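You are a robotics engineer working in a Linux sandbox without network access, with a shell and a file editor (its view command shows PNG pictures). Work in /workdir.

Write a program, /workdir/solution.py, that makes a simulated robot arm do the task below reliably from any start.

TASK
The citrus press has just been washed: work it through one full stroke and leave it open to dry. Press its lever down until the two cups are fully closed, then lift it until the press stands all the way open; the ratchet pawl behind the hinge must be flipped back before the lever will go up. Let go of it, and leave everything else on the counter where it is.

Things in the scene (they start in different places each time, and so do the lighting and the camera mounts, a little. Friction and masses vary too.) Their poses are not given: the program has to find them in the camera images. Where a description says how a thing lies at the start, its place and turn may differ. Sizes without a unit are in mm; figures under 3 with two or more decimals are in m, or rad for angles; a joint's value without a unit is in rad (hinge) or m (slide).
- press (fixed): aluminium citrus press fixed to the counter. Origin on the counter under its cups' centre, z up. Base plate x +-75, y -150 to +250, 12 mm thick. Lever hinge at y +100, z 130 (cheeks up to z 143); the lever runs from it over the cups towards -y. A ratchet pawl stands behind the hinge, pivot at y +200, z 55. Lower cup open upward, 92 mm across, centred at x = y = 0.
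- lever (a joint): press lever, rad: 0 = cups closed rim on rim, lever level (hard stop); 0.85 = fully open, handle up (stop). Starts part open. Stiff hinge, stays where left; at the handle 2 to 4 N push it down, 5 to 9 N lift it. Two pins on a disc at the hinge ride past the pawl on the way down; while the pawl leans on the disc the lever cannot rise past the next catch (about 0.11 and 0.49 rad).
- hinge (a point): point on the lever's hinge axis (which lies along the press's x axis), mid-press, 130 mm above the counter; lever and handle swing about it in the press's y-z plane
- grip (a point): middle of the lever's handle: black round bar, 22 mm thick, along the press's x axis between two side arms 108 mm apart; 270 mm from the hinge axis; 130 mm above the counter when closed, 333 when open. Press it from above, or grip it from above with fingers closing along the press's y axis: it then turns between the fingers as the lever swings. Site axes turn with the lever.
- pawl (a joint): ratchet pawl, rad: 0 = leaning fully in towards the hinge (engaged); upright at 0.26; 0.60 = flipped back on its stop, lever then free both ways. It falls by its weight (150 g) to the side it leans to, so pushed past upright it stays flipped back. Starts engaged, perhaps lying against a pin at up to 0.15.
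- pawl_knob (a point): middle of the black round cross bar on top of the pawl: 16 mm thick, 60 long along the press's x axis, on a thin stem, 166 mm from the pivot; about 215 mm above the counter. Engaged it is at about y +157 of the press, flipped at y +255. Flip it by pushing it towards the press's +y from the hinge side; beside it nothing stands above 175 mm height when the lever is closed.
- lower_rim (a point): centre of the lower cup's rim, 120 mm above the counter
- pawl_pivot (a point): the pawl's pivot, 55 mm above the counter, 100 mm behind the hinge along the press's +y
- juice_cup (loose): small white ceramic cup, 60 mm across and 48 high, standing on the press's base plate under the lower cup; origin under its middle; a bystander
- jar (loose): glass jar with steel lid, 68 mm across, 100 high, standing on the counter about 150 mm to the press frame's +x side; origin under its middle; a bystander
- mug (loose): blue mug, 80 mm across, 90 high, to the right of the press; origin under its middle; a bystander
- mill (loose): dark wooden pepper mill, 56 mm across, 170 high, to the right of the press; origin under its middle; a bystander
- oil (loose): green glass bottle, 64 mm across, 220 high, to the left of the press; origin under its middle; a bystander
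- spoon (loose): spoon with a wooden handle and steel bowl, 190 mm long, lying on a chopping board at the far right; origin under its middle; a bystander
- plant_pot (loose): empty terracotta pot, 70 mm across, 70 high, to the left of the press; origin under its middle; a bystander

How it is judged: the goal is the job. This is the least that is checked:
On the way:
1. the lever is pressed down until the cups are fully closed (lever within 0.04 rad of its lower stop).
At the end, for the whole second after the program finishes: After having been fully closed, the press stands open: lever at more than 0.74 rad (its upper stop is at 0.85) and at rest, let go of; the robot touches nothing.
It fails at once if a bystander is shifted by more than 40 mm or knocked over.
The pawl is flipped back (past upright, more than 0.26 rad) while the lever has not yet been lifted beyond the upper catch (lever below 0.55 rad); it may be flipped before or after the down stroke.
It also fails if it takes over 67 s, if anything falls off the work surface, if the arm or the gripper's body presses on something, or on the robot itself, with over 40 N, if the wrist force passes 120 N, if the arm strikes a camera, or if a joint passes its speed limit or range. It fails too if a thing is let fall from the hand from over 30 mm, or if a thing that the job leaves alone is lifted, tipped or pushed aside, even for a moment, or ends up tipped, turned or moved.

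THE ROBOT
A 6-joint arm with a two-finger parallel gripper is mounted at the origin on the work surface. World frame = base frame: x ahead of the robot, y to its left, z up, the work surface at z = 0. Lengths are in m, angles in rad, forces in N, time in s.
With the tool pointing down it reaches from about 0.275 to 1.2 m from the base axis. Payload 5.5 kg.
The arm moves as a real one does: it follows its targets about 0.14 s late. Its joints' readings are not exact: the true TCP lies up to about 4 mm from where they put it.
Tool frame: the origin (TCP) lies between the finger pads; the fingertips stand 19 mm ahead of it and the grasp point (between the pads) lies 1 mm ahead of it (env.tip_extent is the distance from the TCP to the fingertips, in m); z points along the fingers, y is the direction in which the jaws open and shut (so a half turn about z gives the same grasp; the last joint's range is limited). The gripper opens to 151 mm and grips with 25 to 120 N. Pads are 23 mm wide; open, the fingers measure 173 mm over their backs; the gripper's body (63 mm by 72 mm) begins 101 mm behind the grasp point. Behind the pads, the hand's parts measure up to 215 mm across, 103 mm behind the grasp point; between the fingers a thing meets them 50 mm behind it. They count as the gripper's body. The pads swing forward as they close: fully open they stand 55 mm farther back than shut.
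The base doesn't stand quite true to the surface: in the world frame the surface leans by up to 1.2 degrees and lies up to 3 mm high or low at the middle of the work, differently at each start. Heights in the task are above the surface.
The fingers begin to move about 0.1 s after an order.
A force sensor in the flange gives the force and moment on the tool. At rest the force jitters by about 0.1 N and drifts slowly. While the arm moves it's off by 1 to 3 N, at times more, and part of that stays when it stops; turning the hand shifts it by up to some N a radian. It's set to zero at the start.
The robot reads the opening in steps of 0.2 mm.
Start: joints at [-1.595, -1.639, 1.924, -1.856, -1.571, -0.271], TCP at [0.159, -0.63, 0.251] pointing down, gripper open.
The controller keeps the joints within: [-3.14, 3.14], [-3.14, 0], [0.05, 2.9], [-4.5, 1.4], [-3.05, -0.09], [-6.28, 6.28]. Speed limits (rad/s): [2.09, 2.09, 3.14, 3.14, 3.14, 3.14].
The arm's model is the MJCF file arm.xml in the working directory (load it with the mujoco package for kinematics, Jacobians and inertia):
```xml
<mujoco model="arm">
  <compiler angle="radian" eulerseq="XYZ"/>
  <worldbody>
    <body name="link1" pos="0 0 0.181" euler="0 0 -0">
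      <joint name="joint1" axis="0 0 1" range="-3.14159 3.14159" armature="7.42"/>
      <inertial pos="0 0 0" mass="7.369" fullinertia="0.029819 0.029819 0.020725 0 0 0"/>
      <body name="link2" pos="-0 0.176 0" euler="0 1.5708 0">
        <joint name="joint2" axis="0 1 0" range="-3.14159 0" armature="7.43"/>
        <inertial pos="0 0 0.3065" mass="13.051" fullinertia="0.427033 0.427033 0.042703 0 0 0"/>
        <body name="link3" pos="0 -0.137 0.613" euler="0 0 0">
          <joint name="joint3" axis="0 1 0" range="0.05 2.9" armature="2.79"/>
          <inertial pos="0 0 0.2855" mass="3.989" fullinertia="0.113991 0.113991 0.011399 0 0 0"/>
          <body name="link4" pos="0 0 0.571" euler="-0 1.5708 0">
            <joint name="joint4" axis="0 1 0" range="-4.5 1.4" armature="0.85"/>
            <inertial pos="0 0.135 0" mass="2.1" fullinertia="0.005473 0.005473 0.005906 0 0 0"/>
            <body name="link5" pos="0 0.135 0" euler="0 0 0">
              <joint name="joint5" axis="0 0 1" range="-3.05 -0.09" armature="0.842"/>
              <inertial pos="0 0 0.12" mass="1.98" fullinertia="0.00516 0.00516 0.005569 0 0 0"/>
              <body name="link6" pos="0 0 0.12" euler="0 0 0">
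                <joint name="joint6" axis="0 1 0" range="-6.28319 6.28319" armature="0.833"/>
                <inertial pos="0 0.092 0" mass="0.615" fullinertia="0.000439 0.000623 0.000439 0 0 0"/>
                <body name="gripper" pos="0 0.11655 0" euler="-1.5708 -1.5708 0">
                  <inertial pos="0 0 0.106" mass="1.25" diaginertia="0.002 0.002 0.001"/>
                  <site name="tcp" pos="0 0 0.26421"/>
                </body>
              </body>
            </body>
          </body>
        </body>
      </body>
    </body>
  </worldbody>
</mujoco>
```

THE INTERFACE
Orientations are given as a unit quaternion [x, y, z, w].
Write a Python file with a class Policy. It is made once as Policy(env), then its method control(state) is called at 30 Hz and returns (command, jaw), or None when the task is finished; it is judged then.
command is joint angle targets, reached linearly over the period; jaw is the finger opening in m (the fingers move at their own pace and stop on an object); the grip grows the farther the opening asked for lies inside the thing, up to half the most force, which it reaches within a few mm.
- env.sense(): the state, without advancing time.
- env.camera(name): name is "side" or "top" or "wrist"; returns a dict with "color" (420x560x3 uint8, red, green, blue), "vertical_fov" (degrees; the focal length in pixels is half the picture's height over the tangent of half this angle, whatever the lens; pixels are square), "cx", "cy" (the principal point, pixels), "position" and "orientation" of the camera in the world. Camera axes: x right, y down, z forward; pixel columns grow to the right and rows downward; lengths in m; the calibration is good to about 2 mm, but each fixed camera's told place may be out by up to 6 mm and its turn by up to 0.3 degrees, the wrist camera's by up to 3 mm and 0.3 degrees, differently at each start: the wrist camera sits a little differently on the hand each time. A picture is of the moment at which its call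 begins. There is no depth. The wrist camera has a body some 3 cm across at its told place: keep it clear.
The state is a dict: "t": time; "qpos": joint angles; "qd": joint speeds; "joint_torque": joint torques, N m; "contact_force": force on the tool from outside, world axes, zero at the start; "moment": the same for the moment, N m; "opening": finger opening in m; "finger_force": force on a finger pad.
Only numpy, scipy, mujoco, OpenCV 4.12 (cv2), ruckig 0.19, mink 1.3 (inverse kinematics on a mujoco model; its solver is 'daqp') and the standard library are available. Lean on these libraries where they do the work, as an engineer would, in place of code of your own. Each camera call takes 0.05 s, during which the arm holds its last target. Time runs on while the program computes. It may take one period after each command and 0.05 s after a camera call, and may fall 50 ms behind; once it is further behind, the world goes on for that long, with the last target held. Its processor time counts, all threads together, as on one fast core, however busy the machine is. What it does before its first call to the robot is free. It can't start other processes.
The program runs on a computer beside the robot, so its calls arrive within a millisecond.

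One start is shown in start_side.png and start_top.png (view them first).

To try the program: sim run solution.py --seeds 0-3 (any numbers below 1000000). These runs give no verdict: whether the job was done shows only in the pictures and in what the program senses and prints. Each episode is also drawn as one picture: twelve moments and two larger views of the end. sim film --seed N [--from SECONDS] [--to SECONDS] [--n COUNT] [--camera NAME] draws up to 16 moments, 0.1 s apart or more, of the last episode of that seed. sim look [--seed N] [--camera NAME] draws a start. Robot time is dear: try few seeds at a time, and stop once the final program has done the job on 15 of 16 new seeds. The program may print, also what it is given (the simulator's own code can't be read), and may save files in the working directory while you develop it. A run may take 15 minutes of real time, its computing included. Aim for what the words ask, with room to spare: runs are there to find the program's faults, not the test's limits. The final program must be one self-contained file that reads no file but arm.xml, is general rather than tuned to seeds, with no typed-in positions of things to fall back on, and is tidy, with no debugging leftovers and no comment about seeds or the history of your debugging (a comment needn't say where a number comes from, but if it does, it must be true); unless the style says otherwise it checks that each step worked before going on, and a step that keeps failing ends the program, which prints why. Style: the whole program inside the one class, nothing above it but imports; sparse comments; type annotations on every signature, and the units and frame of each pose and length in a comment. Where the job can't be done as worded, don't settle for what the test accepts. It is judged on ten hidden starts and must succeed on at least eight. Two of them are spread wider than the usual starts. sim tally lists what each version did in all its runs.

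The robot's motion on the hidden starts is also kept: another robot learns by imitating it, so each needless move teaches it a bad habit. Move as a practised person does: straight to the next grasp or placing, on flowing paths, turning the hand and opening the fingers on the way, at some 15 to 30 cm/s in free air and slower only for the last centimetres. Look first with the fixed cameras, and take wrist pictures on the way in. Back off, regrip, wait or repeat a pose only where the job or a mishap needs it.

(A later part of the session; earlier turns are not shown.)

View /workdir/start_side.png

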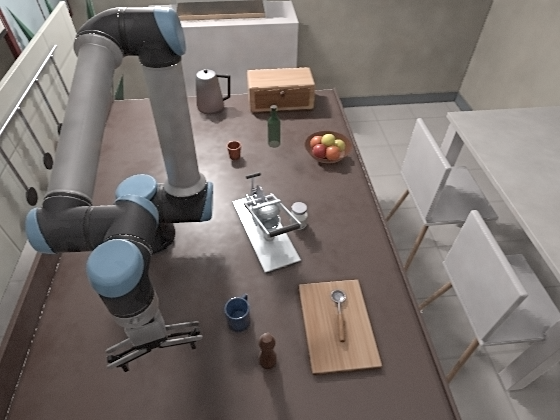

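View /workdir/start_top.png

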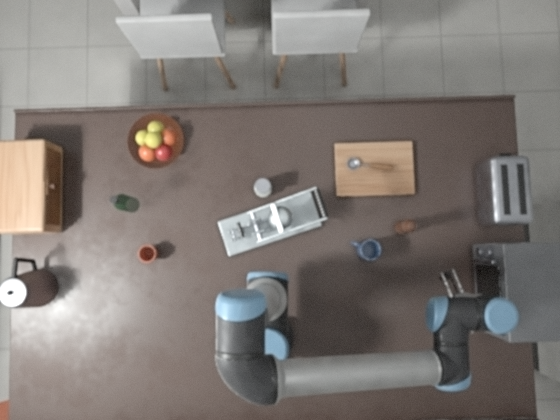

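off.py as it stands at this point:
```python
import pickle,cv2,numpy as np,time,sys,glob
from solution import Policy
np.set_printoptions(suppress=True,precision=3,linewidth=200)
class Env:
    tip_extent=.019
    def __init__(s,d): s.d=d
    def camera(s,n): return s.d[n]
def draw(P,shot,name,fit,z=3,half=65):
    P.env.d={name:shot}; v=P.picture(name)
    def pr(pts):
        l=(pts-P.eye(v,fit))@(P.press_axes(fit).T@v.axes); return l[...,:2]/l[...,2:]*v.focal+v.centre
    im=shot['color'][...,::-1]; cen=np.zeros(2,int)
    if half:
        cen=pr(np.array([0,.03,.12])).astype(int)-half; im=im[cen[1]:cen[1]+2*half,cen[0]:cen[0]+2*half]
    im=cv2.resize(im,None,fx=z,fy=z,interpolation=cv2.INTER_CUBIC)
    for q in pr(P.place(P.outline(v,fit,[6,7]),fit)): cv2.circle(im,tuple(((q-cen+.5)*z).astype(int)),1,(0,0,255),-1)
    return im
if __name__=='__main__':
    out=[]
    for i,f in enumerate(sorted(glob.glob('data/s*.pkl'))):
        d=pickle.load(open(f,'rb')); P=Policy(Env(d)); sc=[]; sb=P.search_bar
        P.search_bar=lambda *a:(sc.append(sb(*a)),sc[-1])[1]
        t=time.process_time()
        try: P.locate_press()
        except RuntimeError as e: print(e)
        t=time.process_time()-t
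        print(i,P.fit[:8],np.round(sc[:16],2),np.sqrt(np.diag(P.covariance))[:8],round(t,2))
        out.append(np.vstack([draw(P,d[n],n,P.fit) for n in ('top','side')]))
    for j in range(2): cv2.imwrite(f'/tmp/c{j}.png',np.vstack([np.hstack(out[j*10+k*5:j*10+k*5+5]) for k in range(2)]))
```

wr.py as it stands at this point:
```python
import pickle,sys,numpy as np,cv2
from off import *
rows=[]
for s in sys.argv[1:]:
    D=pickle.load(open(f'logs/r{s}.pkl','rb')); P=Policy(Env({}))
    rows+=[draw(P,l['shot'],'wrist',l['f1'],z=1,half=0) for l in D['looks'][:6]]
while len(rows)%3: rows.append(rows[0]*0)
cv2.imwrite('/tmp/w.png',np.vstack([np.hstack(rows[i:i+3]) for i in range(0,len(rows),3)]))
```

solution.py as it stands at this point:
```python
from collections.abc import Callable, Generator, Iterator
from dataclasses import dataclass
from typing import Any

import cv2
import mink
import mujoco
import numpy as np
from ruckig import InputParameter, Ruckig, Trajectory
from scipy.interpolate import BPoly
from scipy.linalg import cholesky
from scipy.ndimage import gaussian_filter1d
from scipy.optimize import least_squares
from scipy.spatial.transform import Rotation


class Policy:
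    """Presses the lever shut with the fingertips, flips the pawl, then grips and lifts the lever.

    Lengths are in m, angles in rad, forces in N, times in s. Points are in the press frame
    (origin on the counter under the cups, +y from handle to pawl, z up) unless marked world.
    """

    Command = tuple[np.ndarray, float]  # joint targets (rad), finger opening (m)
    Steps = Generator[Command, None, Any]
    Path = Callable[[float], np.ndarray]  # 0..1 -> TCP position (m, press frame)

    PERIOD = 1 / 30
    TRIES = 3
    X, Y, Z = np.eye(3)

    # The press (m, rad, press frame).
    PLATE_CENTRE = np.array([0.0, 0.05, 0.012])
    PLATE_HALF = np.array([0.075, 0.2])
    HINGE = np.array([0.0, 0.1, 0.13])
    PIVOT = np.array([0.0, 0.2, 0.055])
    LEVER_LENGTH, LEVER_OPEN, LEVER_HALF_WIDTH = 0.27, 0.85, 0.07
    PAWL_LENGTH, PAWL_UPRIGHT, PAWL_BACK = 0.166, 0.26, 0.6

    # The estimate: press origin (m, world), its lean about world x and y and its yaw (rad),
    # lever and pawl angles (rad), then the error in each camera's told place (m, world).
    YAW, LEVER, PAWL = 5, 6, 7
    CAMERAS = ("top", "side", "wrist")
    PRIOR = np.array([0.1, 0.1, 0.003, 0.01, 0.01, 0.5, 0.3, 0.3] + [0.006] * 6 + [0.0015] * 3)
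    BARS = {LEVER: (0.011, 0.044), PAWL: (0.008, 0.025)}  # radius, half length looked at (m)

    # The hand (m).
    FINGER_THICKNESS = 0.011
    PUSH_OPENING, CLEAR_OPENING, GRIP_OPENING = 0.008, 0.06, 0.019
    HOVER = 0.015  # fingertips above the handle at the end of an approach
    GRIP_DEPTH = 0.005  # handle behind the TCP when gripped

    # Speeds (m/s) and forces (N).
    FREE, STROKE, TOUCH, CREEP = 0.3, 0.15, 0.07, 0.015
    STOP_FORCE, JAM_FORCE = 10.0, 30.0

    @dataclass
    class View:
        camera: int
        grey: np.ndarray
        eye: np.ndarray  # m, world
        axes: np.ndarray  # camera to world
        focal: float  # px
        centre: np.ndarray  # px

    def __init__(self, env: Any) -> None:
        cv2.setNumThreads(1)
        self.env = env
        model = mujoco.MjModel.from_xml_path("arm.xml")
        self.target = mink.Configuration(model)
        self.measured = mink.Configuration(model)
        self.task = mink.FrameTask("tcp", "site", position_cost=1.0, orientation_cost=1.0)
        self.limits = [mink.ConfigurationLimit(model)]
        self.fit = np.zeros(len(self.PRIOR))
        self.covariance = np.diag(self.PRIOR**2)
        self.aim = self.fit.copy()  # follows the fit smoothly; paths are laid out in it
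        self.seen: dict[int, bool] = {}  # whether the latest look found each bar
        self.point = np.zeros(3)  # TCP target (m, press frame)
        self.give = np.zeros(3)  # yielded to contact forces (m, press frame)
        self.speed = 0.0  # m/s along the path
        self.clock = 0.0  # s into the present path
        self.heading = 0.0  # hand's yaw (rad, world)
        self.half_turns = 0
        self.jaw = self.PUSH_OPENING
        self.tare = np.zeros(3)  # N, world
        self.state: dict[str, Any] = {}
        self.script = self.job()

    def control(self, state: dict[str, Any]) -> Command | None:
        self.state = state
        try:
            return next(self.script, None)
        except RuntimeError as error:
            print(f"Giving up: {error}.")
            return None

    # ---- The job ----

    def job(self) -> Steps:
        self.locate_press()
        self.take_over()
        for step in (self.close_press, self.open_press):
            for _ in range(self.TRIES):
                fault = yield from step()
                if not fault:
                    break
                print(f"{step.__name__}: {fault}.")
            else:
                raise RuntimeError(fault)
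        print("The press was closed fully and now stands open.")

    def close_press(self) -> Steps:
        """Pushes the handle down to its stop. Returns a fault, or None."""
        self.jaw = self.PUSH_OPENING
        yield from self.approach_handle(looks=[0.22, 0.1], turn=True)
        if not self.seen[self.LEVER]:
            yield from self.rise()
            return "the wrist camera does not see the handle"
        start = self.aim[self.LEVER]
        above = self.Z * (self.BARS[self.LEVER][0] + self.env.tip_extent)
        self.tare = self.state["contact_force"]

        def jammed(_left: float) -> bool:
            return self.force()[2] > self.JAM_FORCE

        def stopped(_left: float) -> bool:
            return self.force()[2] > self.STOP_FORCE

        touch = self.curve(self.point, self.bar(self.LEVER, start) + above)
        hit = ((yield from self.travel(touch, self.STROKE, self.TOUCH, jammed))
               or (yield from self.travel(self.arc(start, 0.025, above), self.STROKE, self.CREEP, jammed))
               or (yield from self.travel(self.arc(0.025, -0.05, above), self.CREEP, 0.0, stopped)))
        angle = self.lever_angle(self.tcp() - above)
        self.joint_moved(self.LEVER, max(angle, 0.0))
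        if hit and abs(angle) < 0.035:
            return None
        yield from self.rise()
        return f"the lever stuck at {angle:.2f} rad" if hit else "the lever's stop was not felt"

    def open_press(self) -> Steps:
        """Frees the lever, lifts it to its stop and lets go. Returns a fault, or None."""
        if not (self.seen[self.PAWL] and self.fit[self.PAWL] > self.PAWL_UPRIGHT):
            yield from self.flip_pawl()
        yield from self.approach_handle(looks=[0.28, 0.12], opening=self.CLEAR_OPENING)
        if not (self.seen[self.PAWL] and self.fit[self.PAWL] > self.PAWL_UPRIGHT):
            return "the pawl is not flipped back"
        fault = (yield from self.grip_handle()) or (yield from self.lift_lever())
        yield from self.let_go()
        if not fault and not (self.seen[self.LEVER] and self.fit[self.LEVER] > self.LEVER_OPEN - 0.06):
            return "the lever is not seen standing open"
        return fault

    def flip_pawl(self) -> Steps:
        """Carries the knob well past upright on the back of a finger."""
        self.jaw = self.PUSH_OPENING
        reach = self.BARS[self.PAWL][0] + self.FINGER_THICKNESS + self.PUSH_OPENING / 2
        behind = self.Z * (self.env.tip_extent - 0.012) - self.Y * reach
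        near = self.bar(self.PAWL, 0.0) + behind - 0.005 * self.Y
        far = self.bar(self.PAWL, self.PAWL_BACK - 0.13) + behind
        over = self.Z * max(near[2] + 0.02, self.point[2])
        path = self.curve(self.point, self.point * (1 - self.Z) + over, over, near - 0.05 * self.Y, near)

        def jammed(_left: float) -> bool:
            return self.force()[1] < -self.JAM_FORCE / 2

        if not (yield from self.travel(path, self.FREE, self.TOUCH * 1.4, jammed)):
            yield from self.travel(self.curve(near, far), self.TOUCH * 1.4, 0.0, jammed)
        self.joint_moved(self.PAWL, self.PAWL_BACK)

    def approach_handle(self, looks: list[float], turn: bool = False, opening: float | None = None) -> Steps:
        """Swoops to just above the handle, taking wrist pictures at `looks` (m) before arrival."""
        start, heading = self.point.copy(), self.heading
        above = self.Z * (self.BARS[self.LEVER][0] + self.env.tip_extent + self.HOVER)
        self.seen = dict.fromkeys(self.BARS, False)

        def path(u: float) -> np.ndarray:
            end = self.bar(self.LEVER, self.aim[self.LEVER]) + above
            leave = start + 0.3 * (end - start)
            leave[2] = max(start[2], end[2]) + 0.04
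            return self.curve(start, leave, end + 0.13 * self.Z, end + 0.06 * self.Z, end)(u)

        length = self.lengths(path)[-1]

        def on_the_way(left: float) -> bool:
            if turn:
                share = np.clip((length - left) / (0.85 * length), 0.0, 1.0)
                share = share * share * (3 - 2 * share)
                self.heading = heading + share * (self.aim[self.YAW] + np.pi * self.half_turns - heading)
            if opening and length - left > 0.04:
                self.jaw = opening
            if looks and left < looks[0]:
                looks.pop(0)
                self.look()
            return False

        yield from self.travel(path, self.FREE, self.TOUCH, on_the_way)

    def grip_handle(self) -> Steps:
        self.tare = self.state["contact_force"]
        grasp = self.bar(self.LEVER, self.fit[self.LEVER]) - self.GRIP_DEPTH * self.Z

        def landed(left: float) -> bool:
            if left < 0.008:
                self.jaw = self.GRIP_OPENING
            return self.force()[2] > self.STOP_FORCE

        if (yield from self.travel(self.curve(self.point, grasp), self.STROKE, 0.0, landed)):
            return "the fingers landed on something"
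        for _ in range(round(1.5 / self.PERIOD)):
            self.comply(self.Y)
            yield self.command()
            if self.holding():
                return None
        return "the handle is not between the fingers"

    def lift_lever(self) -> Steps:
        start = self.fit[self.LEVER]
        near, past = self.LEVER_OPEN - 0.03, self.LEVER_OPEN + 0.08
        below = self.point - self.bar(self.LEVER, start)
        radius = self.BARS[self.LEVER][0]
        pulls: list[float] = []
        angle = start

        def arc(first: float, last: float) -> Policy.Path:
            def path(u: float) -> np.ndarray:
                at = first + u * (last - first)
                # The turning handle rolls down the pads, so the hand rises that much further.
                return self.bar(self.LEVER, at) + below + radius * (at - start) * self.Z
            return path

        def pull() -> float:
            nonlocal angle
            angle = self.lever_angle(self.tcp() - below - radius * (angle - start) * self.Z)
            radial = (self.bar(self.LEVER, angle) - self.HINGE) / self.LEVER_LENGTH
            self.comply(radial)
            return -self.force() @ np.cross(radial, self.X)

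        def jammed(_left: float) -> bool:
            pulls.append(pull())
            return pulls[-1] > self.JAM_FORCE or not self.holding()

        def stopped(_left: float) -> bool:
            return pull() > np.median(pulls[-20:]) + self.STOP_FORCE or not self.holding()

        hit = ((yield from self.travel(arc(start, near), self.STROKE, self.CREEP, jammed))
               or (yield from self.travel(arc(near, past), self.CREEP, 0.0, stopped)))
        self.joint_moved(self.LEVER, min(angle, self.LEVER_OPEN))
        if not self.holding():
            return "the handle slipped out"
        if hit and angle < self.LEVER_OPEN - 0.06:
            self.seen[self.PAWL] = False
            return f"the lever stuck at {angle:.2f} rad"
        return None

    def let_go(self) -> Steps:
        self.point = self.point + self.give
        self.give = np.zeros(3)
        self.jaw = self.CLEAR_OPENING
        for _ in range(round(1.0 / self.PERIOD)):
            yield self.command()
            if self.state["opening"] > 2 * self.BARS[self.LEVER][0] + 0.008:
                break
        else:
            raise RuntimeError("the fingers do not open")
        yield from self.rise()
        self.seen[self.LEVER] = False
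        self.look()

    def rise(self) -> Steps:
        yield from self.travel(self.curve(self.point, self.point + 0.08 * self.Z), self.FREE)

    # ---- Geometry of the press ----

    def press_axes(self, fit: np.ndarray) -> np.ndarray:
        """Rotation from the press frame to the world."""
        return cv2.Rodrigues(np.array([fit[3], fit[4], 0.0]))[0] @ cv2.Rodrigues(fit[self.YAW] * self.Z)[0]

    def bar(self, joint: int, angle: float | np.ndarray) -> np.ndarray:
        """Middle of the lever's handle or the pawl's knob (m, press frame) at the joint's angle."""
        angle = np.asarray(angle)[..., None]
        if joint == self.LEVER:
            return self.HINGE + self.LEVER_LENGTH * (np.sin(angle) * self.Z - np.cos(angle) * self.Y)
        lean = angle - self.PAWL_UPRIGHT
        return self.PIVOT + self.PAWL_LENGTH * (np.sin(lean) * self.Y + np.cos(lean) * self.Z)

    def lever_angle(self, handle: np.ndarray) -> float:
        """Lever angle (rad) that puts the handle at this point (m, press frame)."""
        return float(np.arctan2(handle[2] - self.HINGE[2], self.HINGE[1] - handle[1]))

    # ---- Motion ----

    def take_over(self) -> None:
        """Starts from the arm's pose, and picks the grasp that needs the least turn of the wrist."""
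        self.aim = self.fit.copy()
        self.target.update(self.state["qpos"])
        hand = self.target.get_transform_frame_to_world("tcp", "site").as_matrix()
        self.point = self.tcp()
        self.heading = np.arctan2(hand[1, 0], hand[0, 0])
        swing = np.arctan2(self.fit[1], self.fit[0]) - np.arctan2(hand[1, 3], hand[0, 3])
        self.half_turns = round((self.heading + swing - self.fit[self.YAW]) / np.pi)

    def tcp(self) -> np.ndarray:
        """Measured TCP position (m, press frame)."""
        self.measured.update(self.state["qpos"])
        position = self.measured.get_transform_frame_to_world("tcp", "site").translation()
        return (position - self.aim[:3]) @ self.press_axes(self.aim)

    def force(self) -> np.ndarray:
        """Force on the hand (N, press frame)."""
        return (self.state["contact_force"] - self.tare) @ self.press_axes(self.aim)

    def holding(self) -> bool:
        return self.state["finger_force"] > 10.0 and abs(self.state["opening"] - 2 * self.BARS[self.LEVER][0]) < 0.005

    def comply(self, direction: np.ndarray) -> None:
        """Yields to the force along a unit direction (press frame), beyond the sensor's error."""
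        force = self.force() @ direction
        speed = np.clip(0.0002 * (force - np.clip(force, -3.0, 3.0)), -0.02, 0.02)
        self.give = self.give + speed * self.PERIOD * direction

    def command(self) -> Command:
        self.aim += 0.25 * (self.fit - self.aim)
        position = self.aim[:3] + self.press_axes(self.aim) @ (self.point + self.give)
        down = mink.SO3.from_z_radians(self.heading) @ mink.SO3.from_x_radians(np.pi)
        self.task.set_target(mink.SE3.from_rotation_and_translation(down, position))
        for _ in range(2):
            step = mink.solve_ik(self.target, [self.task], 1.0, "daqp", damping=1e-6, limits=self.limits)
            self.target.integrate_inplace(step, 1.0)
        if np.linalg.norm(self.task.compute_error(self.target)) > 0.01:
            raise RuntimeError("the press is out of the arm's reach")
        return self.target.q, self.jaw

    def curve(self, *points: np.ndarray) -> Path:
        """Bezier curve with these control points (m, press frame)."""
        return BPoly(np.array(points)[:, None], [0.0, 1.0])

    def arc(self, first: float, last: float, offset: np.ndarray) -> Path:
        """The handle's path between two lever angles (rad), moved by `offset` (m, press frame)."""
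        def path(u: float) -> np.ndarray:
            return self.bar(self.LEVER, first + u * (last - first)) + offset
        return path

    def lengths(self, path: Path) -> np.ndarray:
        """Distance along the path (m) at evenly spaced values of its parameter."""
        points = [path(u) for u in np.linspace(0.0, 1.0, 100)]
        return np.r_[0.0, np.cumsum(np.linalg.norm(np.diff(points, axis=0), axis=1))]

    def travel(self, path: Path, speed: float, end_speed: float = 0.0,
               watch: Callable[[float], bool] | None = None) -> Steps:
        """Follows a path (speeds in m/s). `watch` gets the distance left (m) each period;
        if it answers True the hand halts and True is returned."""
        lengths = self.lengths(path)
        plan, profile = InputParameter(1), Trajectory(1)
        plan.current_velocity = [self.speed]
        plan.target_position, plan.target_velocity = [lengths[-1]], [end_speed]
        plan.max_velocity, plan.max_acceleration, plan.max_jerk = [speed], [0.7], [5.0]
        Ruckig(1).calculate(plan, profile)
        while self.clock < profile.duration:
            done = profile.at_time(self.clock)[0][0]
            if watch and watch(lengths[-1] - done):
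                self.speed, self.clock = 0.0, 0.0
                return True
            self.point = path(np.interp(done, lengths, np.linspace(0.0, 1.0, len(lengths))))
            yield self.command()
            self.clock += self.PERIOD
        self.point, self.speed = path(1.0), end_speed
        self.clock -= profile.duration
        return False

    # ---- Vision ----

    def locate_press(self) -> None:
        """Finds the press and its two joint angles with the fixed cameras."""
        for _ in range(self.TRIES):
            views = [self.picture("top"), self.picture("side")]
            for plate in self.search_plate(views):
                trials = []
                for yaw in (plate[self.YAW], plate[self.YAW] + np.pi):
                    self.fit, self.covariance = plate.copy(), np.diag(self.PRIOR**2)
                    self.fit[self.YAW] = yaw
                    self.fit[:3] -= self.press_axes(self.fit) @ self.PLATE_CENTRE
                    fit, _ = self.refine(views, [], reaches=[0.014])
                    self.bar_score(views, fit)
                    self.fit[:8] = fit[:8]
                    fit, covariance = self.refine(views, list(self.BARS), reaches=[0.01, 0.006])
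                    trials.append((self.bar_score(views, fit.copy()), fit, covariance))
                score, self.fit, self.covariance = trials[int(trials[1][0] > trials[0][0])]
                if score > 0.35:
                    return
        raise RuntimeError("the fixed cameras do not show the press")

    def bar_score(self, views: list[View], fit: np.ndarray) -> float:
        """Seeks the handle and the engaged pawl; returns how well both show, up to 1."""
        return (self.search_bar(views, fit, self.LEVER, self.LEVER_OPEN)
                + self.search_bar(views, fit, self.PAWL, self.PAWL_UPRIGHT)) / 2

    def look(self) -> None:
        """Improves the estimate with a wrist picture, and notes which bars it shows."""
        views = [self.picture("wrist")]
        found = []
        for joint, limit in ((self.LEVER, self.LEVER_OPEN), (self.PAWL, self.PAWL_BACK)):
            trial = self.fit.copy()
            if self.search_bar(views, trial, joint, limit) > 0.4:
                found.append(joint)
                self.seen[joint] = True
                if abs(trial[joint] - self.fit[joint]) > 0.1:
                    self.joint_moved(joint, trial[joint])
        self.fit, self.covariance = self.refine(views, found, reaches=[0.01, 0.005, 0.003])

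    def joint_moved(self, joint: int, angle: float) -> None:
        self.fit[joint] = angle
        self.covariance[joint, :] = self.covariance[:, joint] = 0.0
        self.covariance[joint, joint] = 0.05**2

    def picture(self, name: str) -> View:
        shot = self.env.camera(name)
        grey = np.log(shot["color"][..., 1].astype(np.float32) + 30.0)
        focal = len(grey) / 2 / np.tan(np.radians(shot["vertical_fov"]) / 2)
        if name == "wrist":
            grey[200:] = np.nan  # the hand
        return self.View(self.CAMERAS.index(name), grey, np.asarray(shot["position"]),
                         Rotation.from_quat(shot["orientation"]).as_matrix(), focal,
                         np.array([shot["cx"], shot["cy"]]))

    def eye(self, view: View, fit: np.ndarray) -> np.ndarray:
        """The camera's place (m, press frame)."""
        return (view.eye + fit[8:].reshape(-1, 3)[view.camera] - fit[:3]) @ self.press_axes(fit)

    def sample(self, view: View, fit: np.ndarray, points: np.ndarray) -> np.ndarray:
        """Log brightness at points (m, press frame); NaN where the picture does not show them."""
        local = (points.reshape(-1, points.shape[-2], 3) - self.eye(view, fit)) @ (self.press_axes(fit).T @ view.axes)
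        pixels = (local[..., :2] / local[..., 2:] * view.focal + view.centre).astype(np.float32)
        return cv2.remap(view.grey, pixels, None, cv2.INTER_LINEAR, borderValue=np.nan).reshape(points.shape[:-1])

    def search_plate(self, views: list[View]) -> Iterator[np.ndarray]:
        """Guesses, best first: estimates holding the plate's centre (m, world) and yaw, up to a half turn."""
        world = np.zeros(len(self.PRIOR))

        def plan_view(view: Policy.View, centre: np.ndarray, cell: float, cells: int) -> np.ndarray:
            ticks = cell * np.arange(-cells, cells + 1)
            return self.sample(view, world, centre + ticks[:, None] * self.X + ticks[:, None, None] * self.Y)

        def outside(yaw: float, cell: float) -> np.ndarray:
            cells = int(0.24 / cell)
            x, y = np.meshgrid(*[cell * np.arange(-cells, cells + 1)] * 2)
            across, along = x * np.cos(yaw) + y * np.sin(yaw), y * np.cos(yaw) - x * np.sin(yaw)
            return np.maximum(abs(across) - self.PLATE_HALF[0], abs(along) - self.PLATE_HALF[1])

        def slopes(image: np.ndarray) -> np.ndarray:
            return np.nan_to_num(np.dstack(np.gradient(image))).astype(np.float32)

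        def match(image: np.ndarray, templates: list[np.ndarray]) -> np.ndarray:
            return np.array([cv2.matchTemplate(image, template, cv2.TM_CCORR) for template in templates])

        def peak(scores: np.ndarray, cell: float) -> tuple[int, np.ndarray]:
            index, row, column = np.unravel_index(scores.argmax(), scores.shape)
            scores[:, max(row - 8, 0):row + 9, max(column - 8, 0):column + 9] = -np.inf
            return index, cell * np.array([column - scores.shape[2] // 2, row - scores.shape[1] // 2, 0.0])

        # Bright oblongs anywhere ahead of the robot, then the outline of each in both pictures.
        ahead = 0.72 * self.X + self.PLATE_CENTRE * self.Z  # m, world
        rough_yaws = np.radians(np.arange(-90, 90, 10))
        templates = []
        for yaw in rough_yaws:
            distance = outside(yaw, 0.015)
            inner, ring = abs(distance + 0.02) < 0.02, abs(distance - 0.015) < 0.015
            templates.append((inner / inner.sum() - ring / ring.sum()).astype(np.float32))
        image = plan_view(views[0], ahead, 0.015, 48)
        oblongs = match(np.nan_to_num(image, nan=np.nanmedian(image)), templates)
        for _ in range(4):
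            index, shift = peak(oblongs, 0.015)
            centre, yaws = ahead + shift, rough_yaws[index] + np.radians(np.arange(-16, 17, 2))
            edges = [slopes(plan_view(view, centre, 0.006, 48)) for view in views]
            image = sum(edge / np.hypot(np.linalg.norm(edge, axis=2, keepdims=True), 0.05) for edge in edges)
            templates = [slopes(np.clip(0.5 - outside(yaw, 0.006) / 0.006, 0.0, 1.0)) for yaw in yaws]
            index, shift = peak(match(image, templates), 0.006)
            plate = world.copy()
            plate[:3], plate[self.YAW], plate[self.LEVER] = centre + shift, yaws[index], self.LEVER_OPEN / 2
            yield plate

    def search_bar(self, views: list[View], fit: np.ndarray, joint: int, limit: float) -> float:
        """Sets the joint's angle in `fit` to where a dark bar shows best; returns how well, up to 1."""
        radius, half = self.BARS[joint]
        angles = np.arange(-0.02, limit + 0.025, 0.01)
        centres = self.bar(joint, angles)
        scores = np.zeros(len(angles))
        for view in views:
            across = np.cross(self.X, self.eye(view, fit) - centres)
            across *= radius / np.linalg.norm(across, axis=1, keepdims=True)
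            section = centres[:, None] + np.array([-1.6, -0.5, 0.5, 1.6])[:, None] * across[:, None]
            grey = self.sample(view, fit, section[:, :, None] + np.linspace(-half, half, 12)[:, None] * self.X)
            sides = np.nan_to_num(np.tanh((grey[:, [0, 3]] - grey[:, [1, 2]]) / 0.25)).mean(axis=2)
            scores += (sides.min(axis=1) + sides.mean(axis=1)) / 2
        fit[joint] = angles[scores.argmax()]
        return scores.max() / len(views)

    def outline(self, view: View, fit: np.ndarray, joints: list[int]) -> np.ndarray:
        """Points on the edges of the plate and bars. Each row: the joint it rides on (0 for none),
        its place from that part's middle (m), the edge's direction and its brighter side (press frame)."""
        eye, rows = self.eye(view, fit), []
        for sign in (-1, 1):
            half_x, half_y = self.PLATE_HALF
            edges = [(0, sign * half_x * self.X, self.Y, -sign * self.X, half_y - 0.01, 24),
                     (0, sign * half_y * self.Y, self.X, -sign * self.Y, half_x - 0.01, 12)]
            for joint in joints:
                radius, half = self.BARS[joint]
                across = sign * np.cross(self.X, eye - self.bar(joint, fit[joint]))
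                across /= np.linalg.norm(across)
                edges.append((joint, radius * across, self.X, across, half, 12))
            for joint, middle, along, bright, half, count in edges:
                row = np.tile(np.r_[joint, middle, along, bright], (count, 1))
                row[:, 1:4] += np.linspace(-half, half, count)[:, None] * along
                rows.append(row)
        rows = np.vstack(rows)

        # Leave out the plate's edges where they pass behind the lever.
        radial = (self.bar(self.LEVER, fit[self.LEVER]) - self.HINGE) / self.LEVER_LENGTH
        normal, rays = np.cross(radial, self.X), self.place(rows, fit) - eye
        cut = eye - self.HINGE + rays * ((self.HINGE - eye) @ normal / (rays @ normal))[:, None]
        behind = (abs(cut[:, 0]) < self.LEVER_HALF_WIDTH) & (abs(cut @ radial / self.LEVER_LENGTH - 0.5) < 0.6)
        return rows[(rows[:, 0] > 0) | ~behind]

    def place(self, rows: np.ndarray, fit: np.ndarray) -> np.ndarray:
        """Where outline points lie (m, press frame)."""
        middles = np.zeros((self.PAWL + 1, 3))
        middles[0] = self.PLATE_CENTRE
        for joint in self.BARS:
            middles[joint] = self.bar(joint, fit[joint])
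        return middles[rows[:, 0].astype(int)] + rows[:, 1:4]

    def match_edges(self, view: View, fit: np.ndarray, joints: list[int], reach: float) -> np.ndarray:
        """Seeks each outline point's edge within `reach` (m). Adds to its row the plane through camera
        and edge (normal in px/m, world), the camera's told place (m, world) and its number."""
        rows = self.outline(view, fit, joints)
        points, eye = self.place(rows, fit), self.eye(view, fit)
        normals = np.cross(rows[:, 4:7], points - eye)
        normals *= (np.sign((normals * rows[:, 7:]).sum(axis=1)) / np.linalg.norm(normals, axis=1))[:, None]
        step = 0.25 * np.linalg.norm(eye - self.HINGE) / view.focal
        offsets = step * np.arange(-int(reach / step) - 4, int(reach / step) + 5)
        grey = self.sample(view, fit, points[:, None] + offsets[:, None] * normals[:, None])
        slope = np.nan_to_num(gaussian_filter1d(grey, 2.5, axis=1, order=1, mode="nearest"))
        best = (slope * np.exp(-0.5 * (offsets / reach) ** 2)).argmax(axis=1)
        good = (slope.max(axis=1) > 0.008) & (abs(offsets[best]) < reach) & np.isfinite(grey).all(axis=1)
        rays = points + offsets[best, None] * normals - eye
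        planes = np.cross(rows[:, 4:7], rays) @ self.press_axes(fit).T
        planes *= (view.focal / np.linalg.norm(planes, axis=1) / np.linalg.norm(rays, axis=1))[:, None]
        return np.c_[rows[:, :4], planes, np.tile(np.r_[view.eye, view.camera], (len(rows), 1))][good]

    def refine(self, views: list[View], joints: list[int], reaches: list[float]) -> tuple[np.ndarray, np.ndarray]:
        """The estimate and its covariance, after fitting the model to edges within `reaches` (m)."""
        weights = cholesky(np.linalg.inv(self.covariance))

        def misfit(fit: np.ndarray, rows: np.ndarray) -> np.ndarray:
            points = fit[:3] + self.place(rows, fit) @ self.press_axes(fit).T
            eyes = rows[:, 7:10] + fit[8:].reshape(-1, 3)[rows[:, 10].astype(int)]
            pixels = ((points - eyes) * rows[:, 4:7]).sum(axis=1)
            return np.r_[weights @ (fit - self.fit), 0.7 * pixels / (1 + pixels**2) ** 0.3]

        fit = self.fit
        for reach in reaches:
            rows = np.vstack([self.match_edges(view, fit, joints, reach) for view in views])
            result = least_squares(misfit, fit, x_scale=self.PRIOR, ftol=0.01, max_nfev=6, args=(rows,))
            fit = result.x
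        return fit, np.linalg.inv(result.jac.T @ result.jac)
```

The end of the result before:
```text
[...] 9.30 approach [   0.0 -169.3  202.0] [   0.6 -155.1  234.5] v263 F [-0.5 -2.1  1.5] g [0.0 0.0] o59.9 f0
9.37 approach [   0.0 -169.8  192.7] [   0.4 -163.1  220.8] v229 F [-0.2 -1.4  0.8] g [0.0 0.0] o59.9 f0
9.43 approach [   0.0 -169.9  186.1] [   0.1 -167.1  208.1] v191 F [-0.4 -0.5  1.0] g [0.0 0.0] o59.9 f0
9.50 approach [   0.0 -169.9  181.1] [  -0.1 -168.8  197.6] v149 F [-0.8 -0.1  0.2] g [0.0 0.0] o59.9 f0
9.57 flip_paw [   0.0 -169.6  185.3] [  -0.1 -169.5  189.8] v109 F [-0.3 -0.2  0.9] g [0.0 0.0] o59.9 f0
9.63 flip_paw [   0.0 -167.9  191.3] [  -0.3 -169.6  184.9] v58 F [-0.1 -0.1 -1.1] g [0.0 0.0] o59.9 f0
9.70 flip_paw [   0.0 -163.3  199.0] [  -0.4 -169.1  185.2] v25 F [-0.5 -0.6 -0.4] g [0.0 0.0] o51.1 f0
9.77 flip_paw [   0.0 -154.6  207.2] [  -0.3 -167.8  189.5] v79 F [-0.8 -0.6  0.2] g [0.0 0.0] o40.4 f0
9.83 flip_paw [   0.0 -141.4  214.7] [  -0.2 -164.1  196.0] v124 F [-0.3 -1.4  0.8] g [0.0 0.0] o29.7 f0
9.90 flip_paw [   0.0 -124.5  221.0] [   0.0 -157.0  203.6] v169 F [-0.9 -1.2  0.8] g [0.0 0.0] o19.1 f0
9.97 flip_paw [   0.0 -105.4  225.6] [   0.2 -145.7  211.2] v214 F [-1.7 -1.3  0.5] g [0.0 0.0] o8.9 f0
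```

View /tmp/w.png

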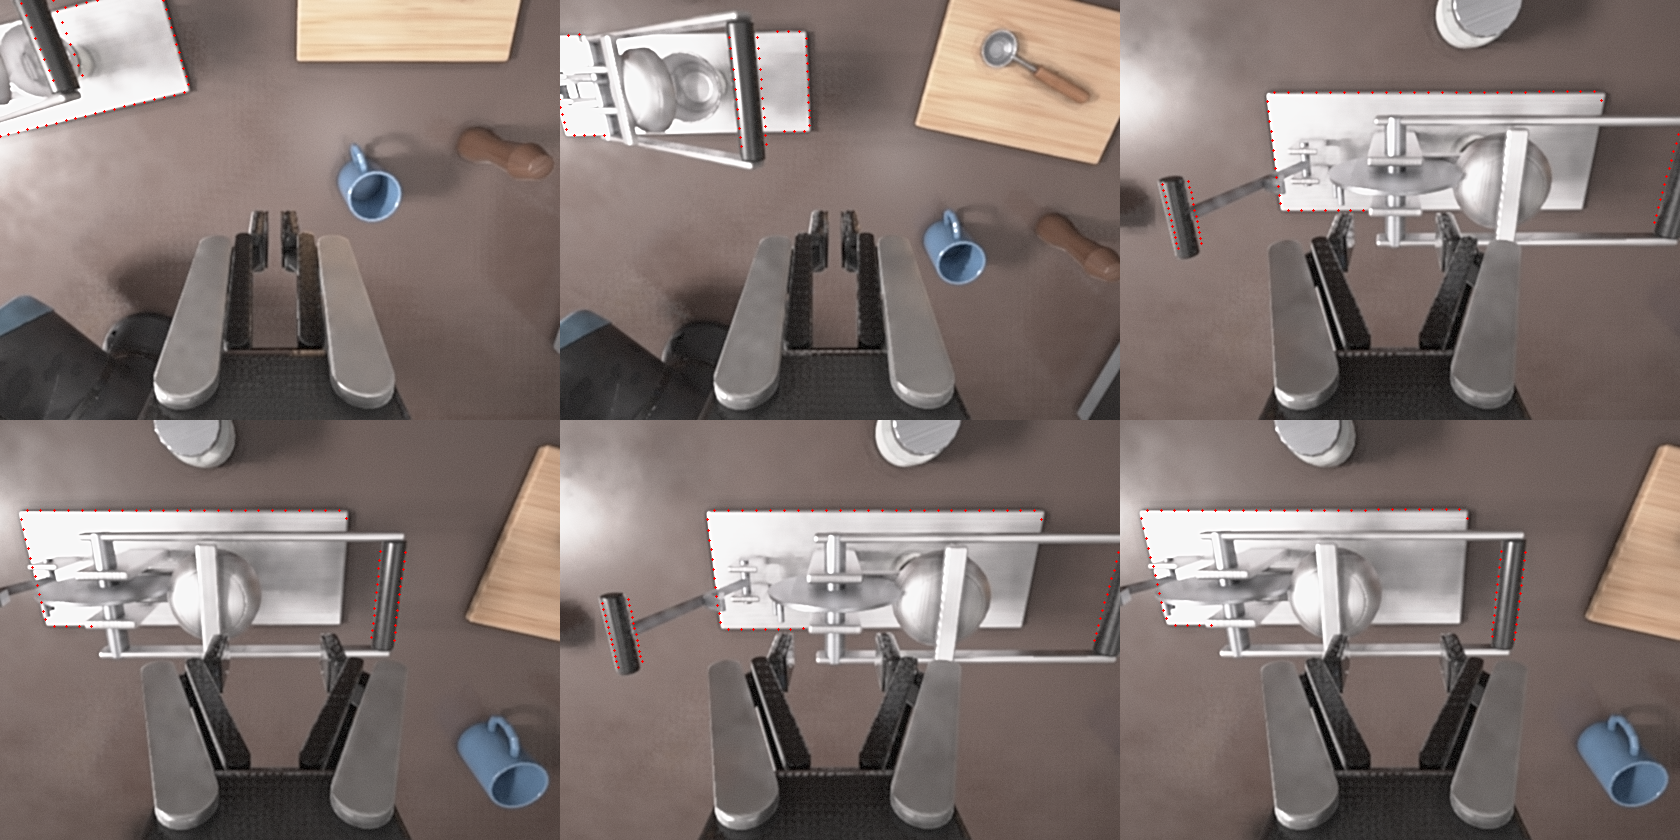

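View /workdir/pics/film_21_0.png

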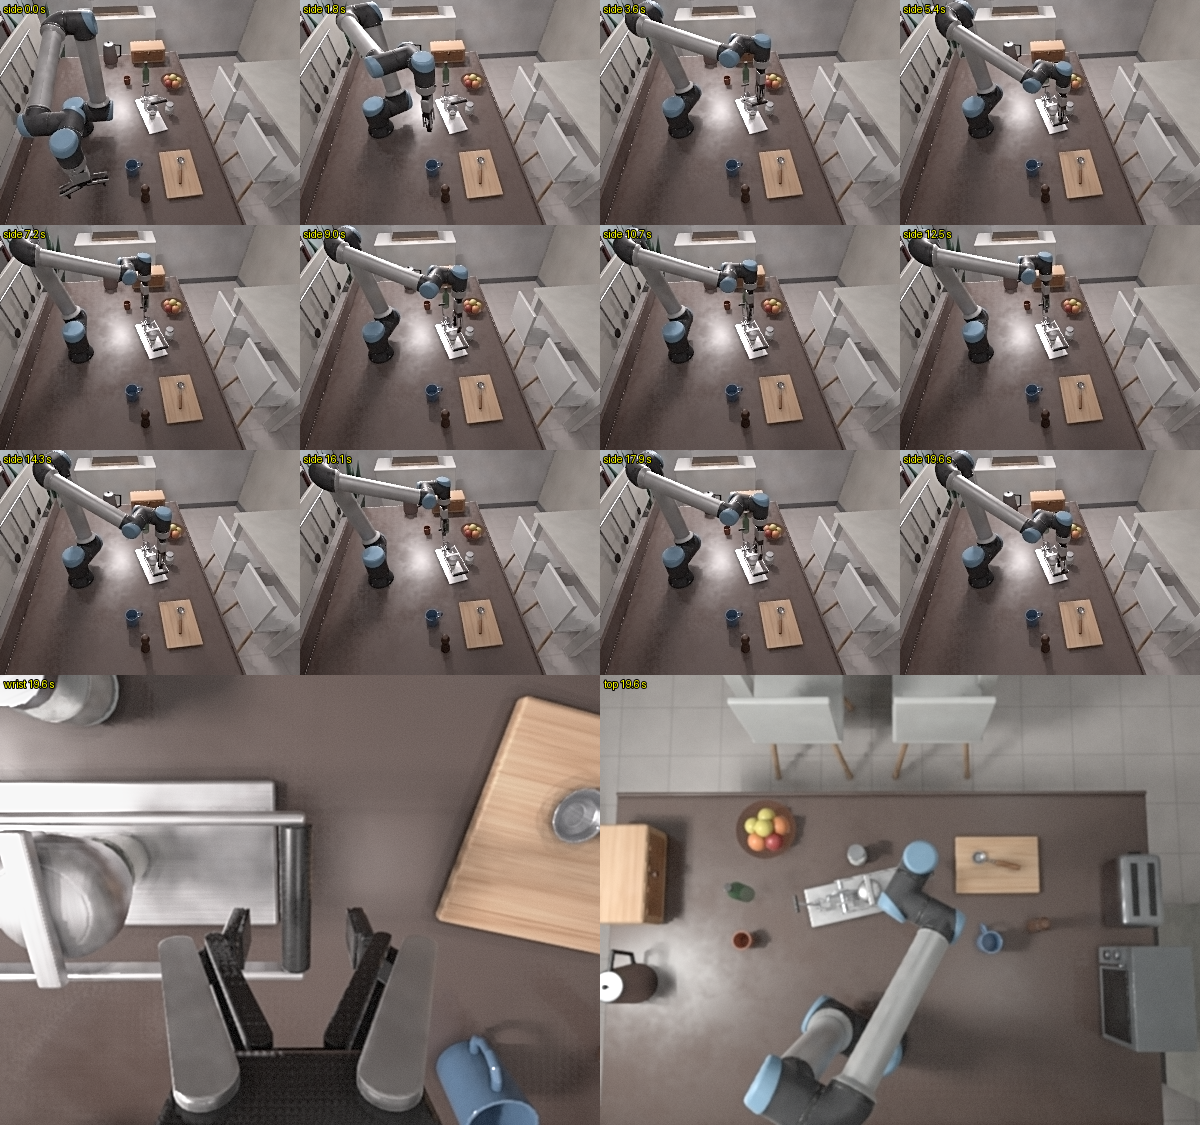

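```bash
cd /workdir; python - <<'E'
import pickle,cv2,numpy as np
D=pickle.load(open('logs/r0.pkl','rb'))['looks']
np.set_printoptions(linewidth=220)
a=D[2]['shot']['color']; b=D[3]['shot']['color']
print(a[205,30:90:2].T); print(b[160,365:415:2].T)
def f(x):
    x=x.astype(np.float32); y=np.clip(x[...,0]+2*(x[...,0]-x[...,1]),0,255); return np.dstack([y]*3).astype(np.uint8)
A=a[130:290,0:160]; B=b[100:260,300:460]
im=np.vstack([np.hstack([A,B])[...,::-1],f(np.hstack([A,B]))])
cv2.imwrite('/tmp/z.png',cv2.resize(im,None,fx=3.5,fy=3.5,interpolation=cv2.INTER_CUBIC))
E
```

View /tmp/z.png

```text
[[ 91  96 104 124 130 127 137 169 144 156 145  89  94  81  80  50  54  60  64  76 129 113  86  78  81  91  99 105 106 106]
 [ 81  84  92 111 116 113 126 162 140 153 142  87  92  79  78  48  53  58  61  71 120 102  76  68  73  83  93 100 100 101]
 [ 78  81  88 107 112 109 123 160 139 152 141  87  92  79  78  47  52  58  61  70 118 100  73  67  72  83  93 100 101 103]]
[[ 87  87  90  89  87  92  99  97  80 105 166 170  93  74 107  86  62  44  84 113 115 115 115 115 112]
 [ 78  78  81  80  78  83  93  93  77 103 163 167  91  72 105  84  60  39  75 101 102 102 101 102  99]
 [ 76  76  79  78  76  81  91  93  77 102 162 167  90  72 105  84  59  37  71  97  98  98  98  98  95]]
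```

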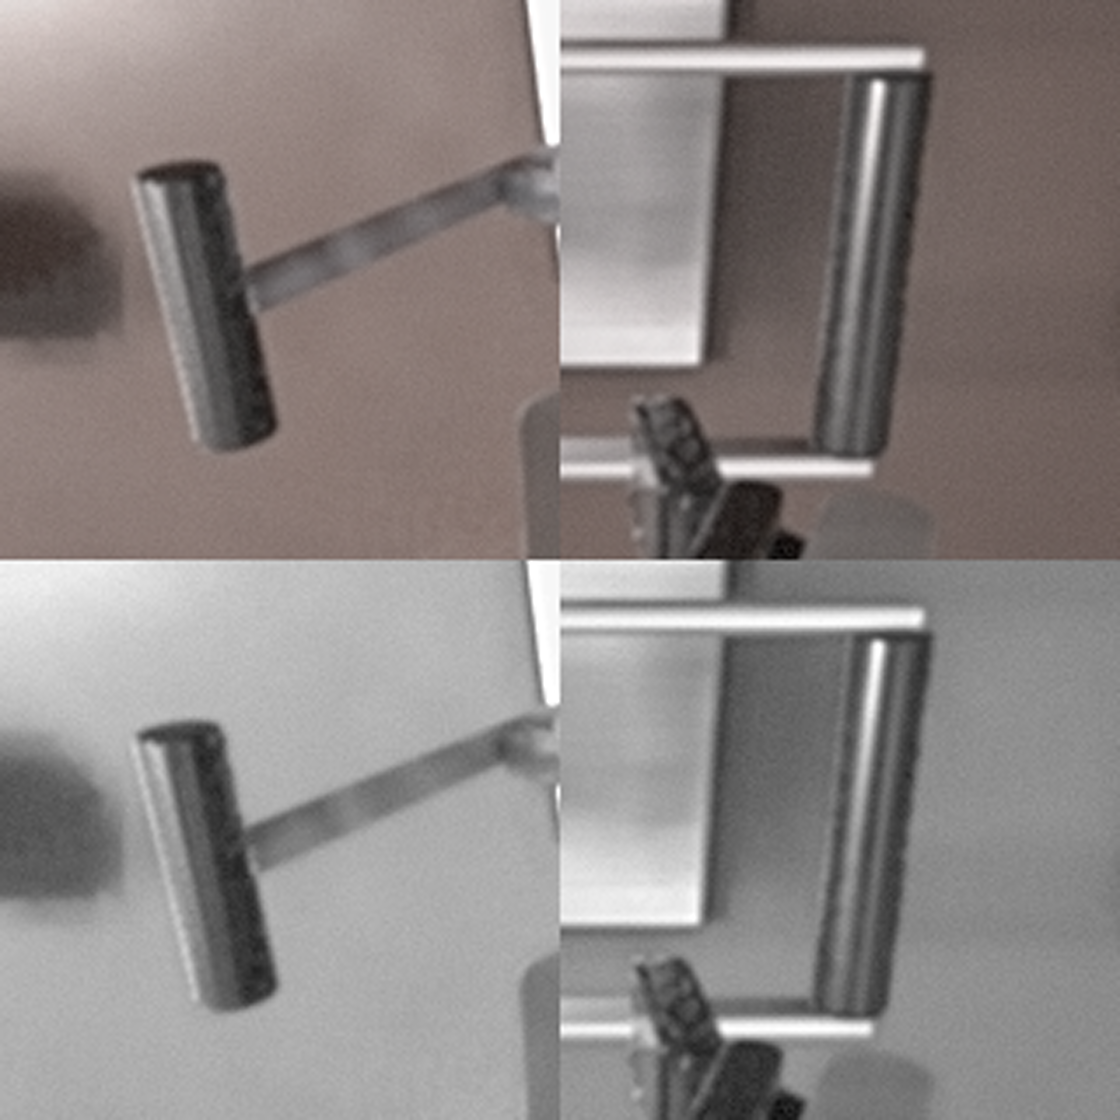

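```bash
cd /workdir; python - <<'E'
t=open('solution.py').read()
def rep(a,b,n=1):
    global t
    assert t.count(a)>=1,a
    t=t.replace(a,b)
rep("        grey: np.ndarray\n","        image: np.ndarray  # two channels: plate stands out bright; bars stand out dark\n")
a=t.index("        grey = np.log(shot"); b=t.index("                         Rotation.from_quat")
t=t[:a]+'''        red, green, _ = cv2.split(np.log(shot["color"].astype(np.float32) + 30.0))
        # The glossy bars can be as bright as the counter, but lack its red tint.
        image = np.dstack([green, green + 7.0 * cv2.blur(red - green, (3, 3))])
        focal = len(image) / 2 / np.tan(np.radians(shot["vertical_fov"]) / 2)
        if name == "wrist":
            image[200:, 130:430] = image[270:] = np.nan  # the hand
        return self.View(self.CAMERAS.index(name), image, np.asarray(shot["position"]),
'''+t[b:]
rep('''"""Log brightness at points''','''"""The image's two channels at points''')
rep('''        return cv2.remap(view.grey, pixels, None, cv2.INTER_LINEAR, borderValue=np.nan).reshape(points.shape[:-1])''',
'''        values = cv2.remap(view.image, pixels, None, cv2.INTER_LINEAR, borderValue=(np.nan, np.nan))
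        return values.reshape(*points.shape[:-1], 2)''')
rep("ticks[:, None, None] * self.Y)","ticks[:, None, None] * self.Y)[..., 0]")
rep('''            grey = self.sample(view, fit, section[:, :, None] + np.linspace(-half, half, 12)[:, None] * self.X)
            sides = np.nan_to_num(np.tanh((grey[:, [0, 3]] - grey[:, [1, 2]]) / 0.25)).mean(axis=2)
''','''            grey = self.sample(view, fit, section[:, :, None] + np.linspace(-half, half, 12)[:, None] * self.X)[..., 1]
            contrast = np.tanh((grey[:, [0, 3]] - grey[:, [1, 2]]) / 0.3)
            sides = np.nansum(contrast, axis=2) / np.maximum(np.isfinite(contrast).sum(axis=2), 7)
''')
rep('''        grey = self.sample(view, fit, points[:, None] + offsets[:, None] * normals[:, None])
''','''        values = self.sample(view, fit, points[:, None] + offsets[:, None] * normals[:, None])
        grey = np.where(rows[:, :1] > 0, values[..., 1], values[..., 0])
''')
open('solution.py','w').write(t)
E
python off.py | cut -c1-120; cat > replay.py <<'E'
import pickle,sys,numpy as np,cv2
from off import *
for s in sys.argv[1:]:
    D=pickle.load(open(f'logs/r{s}.pkl','rb')); P=Policy(Env(dict(D['shots']))); P.locate_press(); print(s,P.fit[:8])
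    sb=P.search_bar
    for i,l in enumerate(D['looks'][:5]):
        sc=[]; P.search_bar=lambda *a:(sc.append(sb(*a)),sc[-1])[1]
        for j in (6,7):
            if i and abs(l['f0'][j]-D['looks'][i-1]['f1'][j])>.05: P.joint_moved(j,l['f0'][j])
        P.env.d={'wrist':l['shot']}; P.look(); print(' ',P.fit[:8],P.fit[14:]*1e3,np.round(sc,2),np.sqrt(np.diag(P.covariance))[:8]*1e3)
E
python replay.py 0
```

```text
0 [0.555 0.043 0.001 0.013 0.002 0.216 0.638 0.041] [0.67 0.68 0.66 0.76 0.1  0.06 0.09 0.15] [0.004 0.005 0.003 0.007 0
1 [ 0.509  0.086 -0.001 -0.002  0.    -0.104  0.434 -0.002] [0.8  0.73 0.81 0.77 0.15 0.25 0.15 0.26] [0.004 0.005 0.003
2 [ 0.531 -0.023  0.001  0.01   0.002  0.082  0.535  0.072] [0.54 0.72 0.51 0.82 0.23 0.51 0.22 0.51] [0.004 0.005 0.003
3 [ 0.454 -0.008 -0.001 -0.006 -0.002  0.342  0.347 -0.014] [0.41 0.83 0.47 0.84 0.21 0.04 0.21 0.05] [0.004 0.005 0.003
4 [ 0.583  0.012 -0.001 -0.004  0.002 -0.495  0.557  0.09 ] [0.88 0.86 0.88 0.86 0.23 0.39 0.23 0.39] [0.004 0.005 0.003
5 [ 0.599  0.034  0.001  0.008 -0.001  0.072  0.31   0.   ] [0.86 0.81 0.86 0.83 0.18 0.08 0.18 0.07] [0.004 0.005 0.003
6 [ 0.475  0.064  0.002  0.006 -0.001 -0.003  0.72   0.003] [0.92 0.42 0.92 0.46 0.11 0.67 0.12 0.66] [0.004 0.005 0.003
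7 [ 0.611  0.019  0.002  0.011  0.     0.035  0.413 -0.016] [0.52 0.68 0.6  0.8  0.18 0.09 0.19 0.09] [0.004 0.005 0.003
8 [ 0.515  0.126  0.    -0.     0.003  0.557  0.661  0.028] [0.56 0.78 0.57 0.79 0.02 0.04 0.02 0.05] [0.004 0.005 0.003
9 [ 0.456  0.08   0.    -0.     0.     0.089  0.603  0.076] [0.86 0.79 0.85 0.83 0.23 0.42 0.25 0.41] [0.004 0.005 0.003
10 [ 0.457 -0.092  0.     0.    -0.001 -0.422  0.5    0.081] [0.71 0.71 0.73 0.74 0.12 0.2  0.13 0.2 ] [0.004 0.005 0.00
11 [ 0.495  0.089 -0.    -0.005 -0.001  0.061  0.347 -0.018] [0.5  0.58 0.51 0.62 0.12 0.06 0.13 0.06] [0.004 0.005 0.00
12 [ 0.513  0.074  0.     0.003 -0.002 -0.383  0.455  0.078] [ 0.93  0.84  0.93  0.84  0.22  0.02  0.22 -0.  ] [0.004 0.
13 [ 0.592  0.116 -0.     0.005  0.002  0.13   0.325  0.007] [0.84 0.77 0.87 0.72 0.21 0.08 0.22 0.08] [0.004 0.005 0.00
14 [ 0.584 -0.082 -0.001 -0.004  0.001 -0.157  0.566  0.08 ] [0.47 0.81 0.45 0.81 0.21 0.47 0.2  0.47] [0.004 0.005 0.00
15 [ 0.492  0.055 -0.     0.008 -0.004 -0.343  0.534  0.081] [0.87 0.83 0.87 0.8  0.24 0.45 0.24 0.45] [0.004 0.005 0.00
16 [ 0.642  0.059  0.    -0.007 -0.004  0.41   0.552  0.089] [0.88 0.69 0.92 0.75 0.09 0.44 0.09 0.45] [0.004 0.005 0.00
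17 [ 0.491 -0.027 -0.001  0.01  -0.001 -0.041  0.381 -0.017] [0.77 0.78 0.74 0.82 0.23 0.27 0.22 0.28] [0.004 0.005 0.00
18 [ 0.58  -0.02   0.001  0.004 -0.009 -0.673  0.697 -0.005] [0.54 0.57 0.62 0.65 0.23 0.17 0.22 0.22] [0.004 0.005 0.00
19 [ 0.53   0.149  0.     0.008  0.     0.164  0.423 -0.009] [0.63 0.52 0.63 0.58 0.31 0.04 0.33 0.04] [0.004 0.005 0.00
0 [0.556 0.043 0.001 0.013 0.002 0.216 0.639 0.039]
  [0.555 0.04  0.    0.012 0.002 0.218 0.636 0.037] [0.106 0.364 0.325] [0.95 0.  ] [ 1.519  1.801  2.47   6.994  9.121  4.558  9.232 10.842]
  [0.555 0.039 0.    0.012 0.002 0.219 0.636 0.037] [0.125 0.368 0.325] [0.97 0.  ] [ 1.483  1.58   2.085  6.562  9.01   3.283  8.789 10.587]
  [ 0.554  0.039  0.001  0.013 -0.001  0.22   0.022  0.621] [0.19  0.382 0.16 ] [0.25 0.99] [ 1.458  1.541  1.983  5.62   8.691  2.523 50.     9.268]
  [ 0.554  0.039  0.002  0.016 -0.002  0.22   0.015  0.618] [ 0.187  0.425 -0.156] [0.91 0.01] [ 1.446  1.521  1.833  5.223  8.226  2.023 11.315  8.642]
  [ 0.554  0.039  0.002  0.016 -0.003  0.22   0.016  0.618] [ 0.198  0.42  -0.138] [0.25 0.98] [ 1.441  1.506  1.79   5.018  7.991  1.779 10.956  7.961]
```

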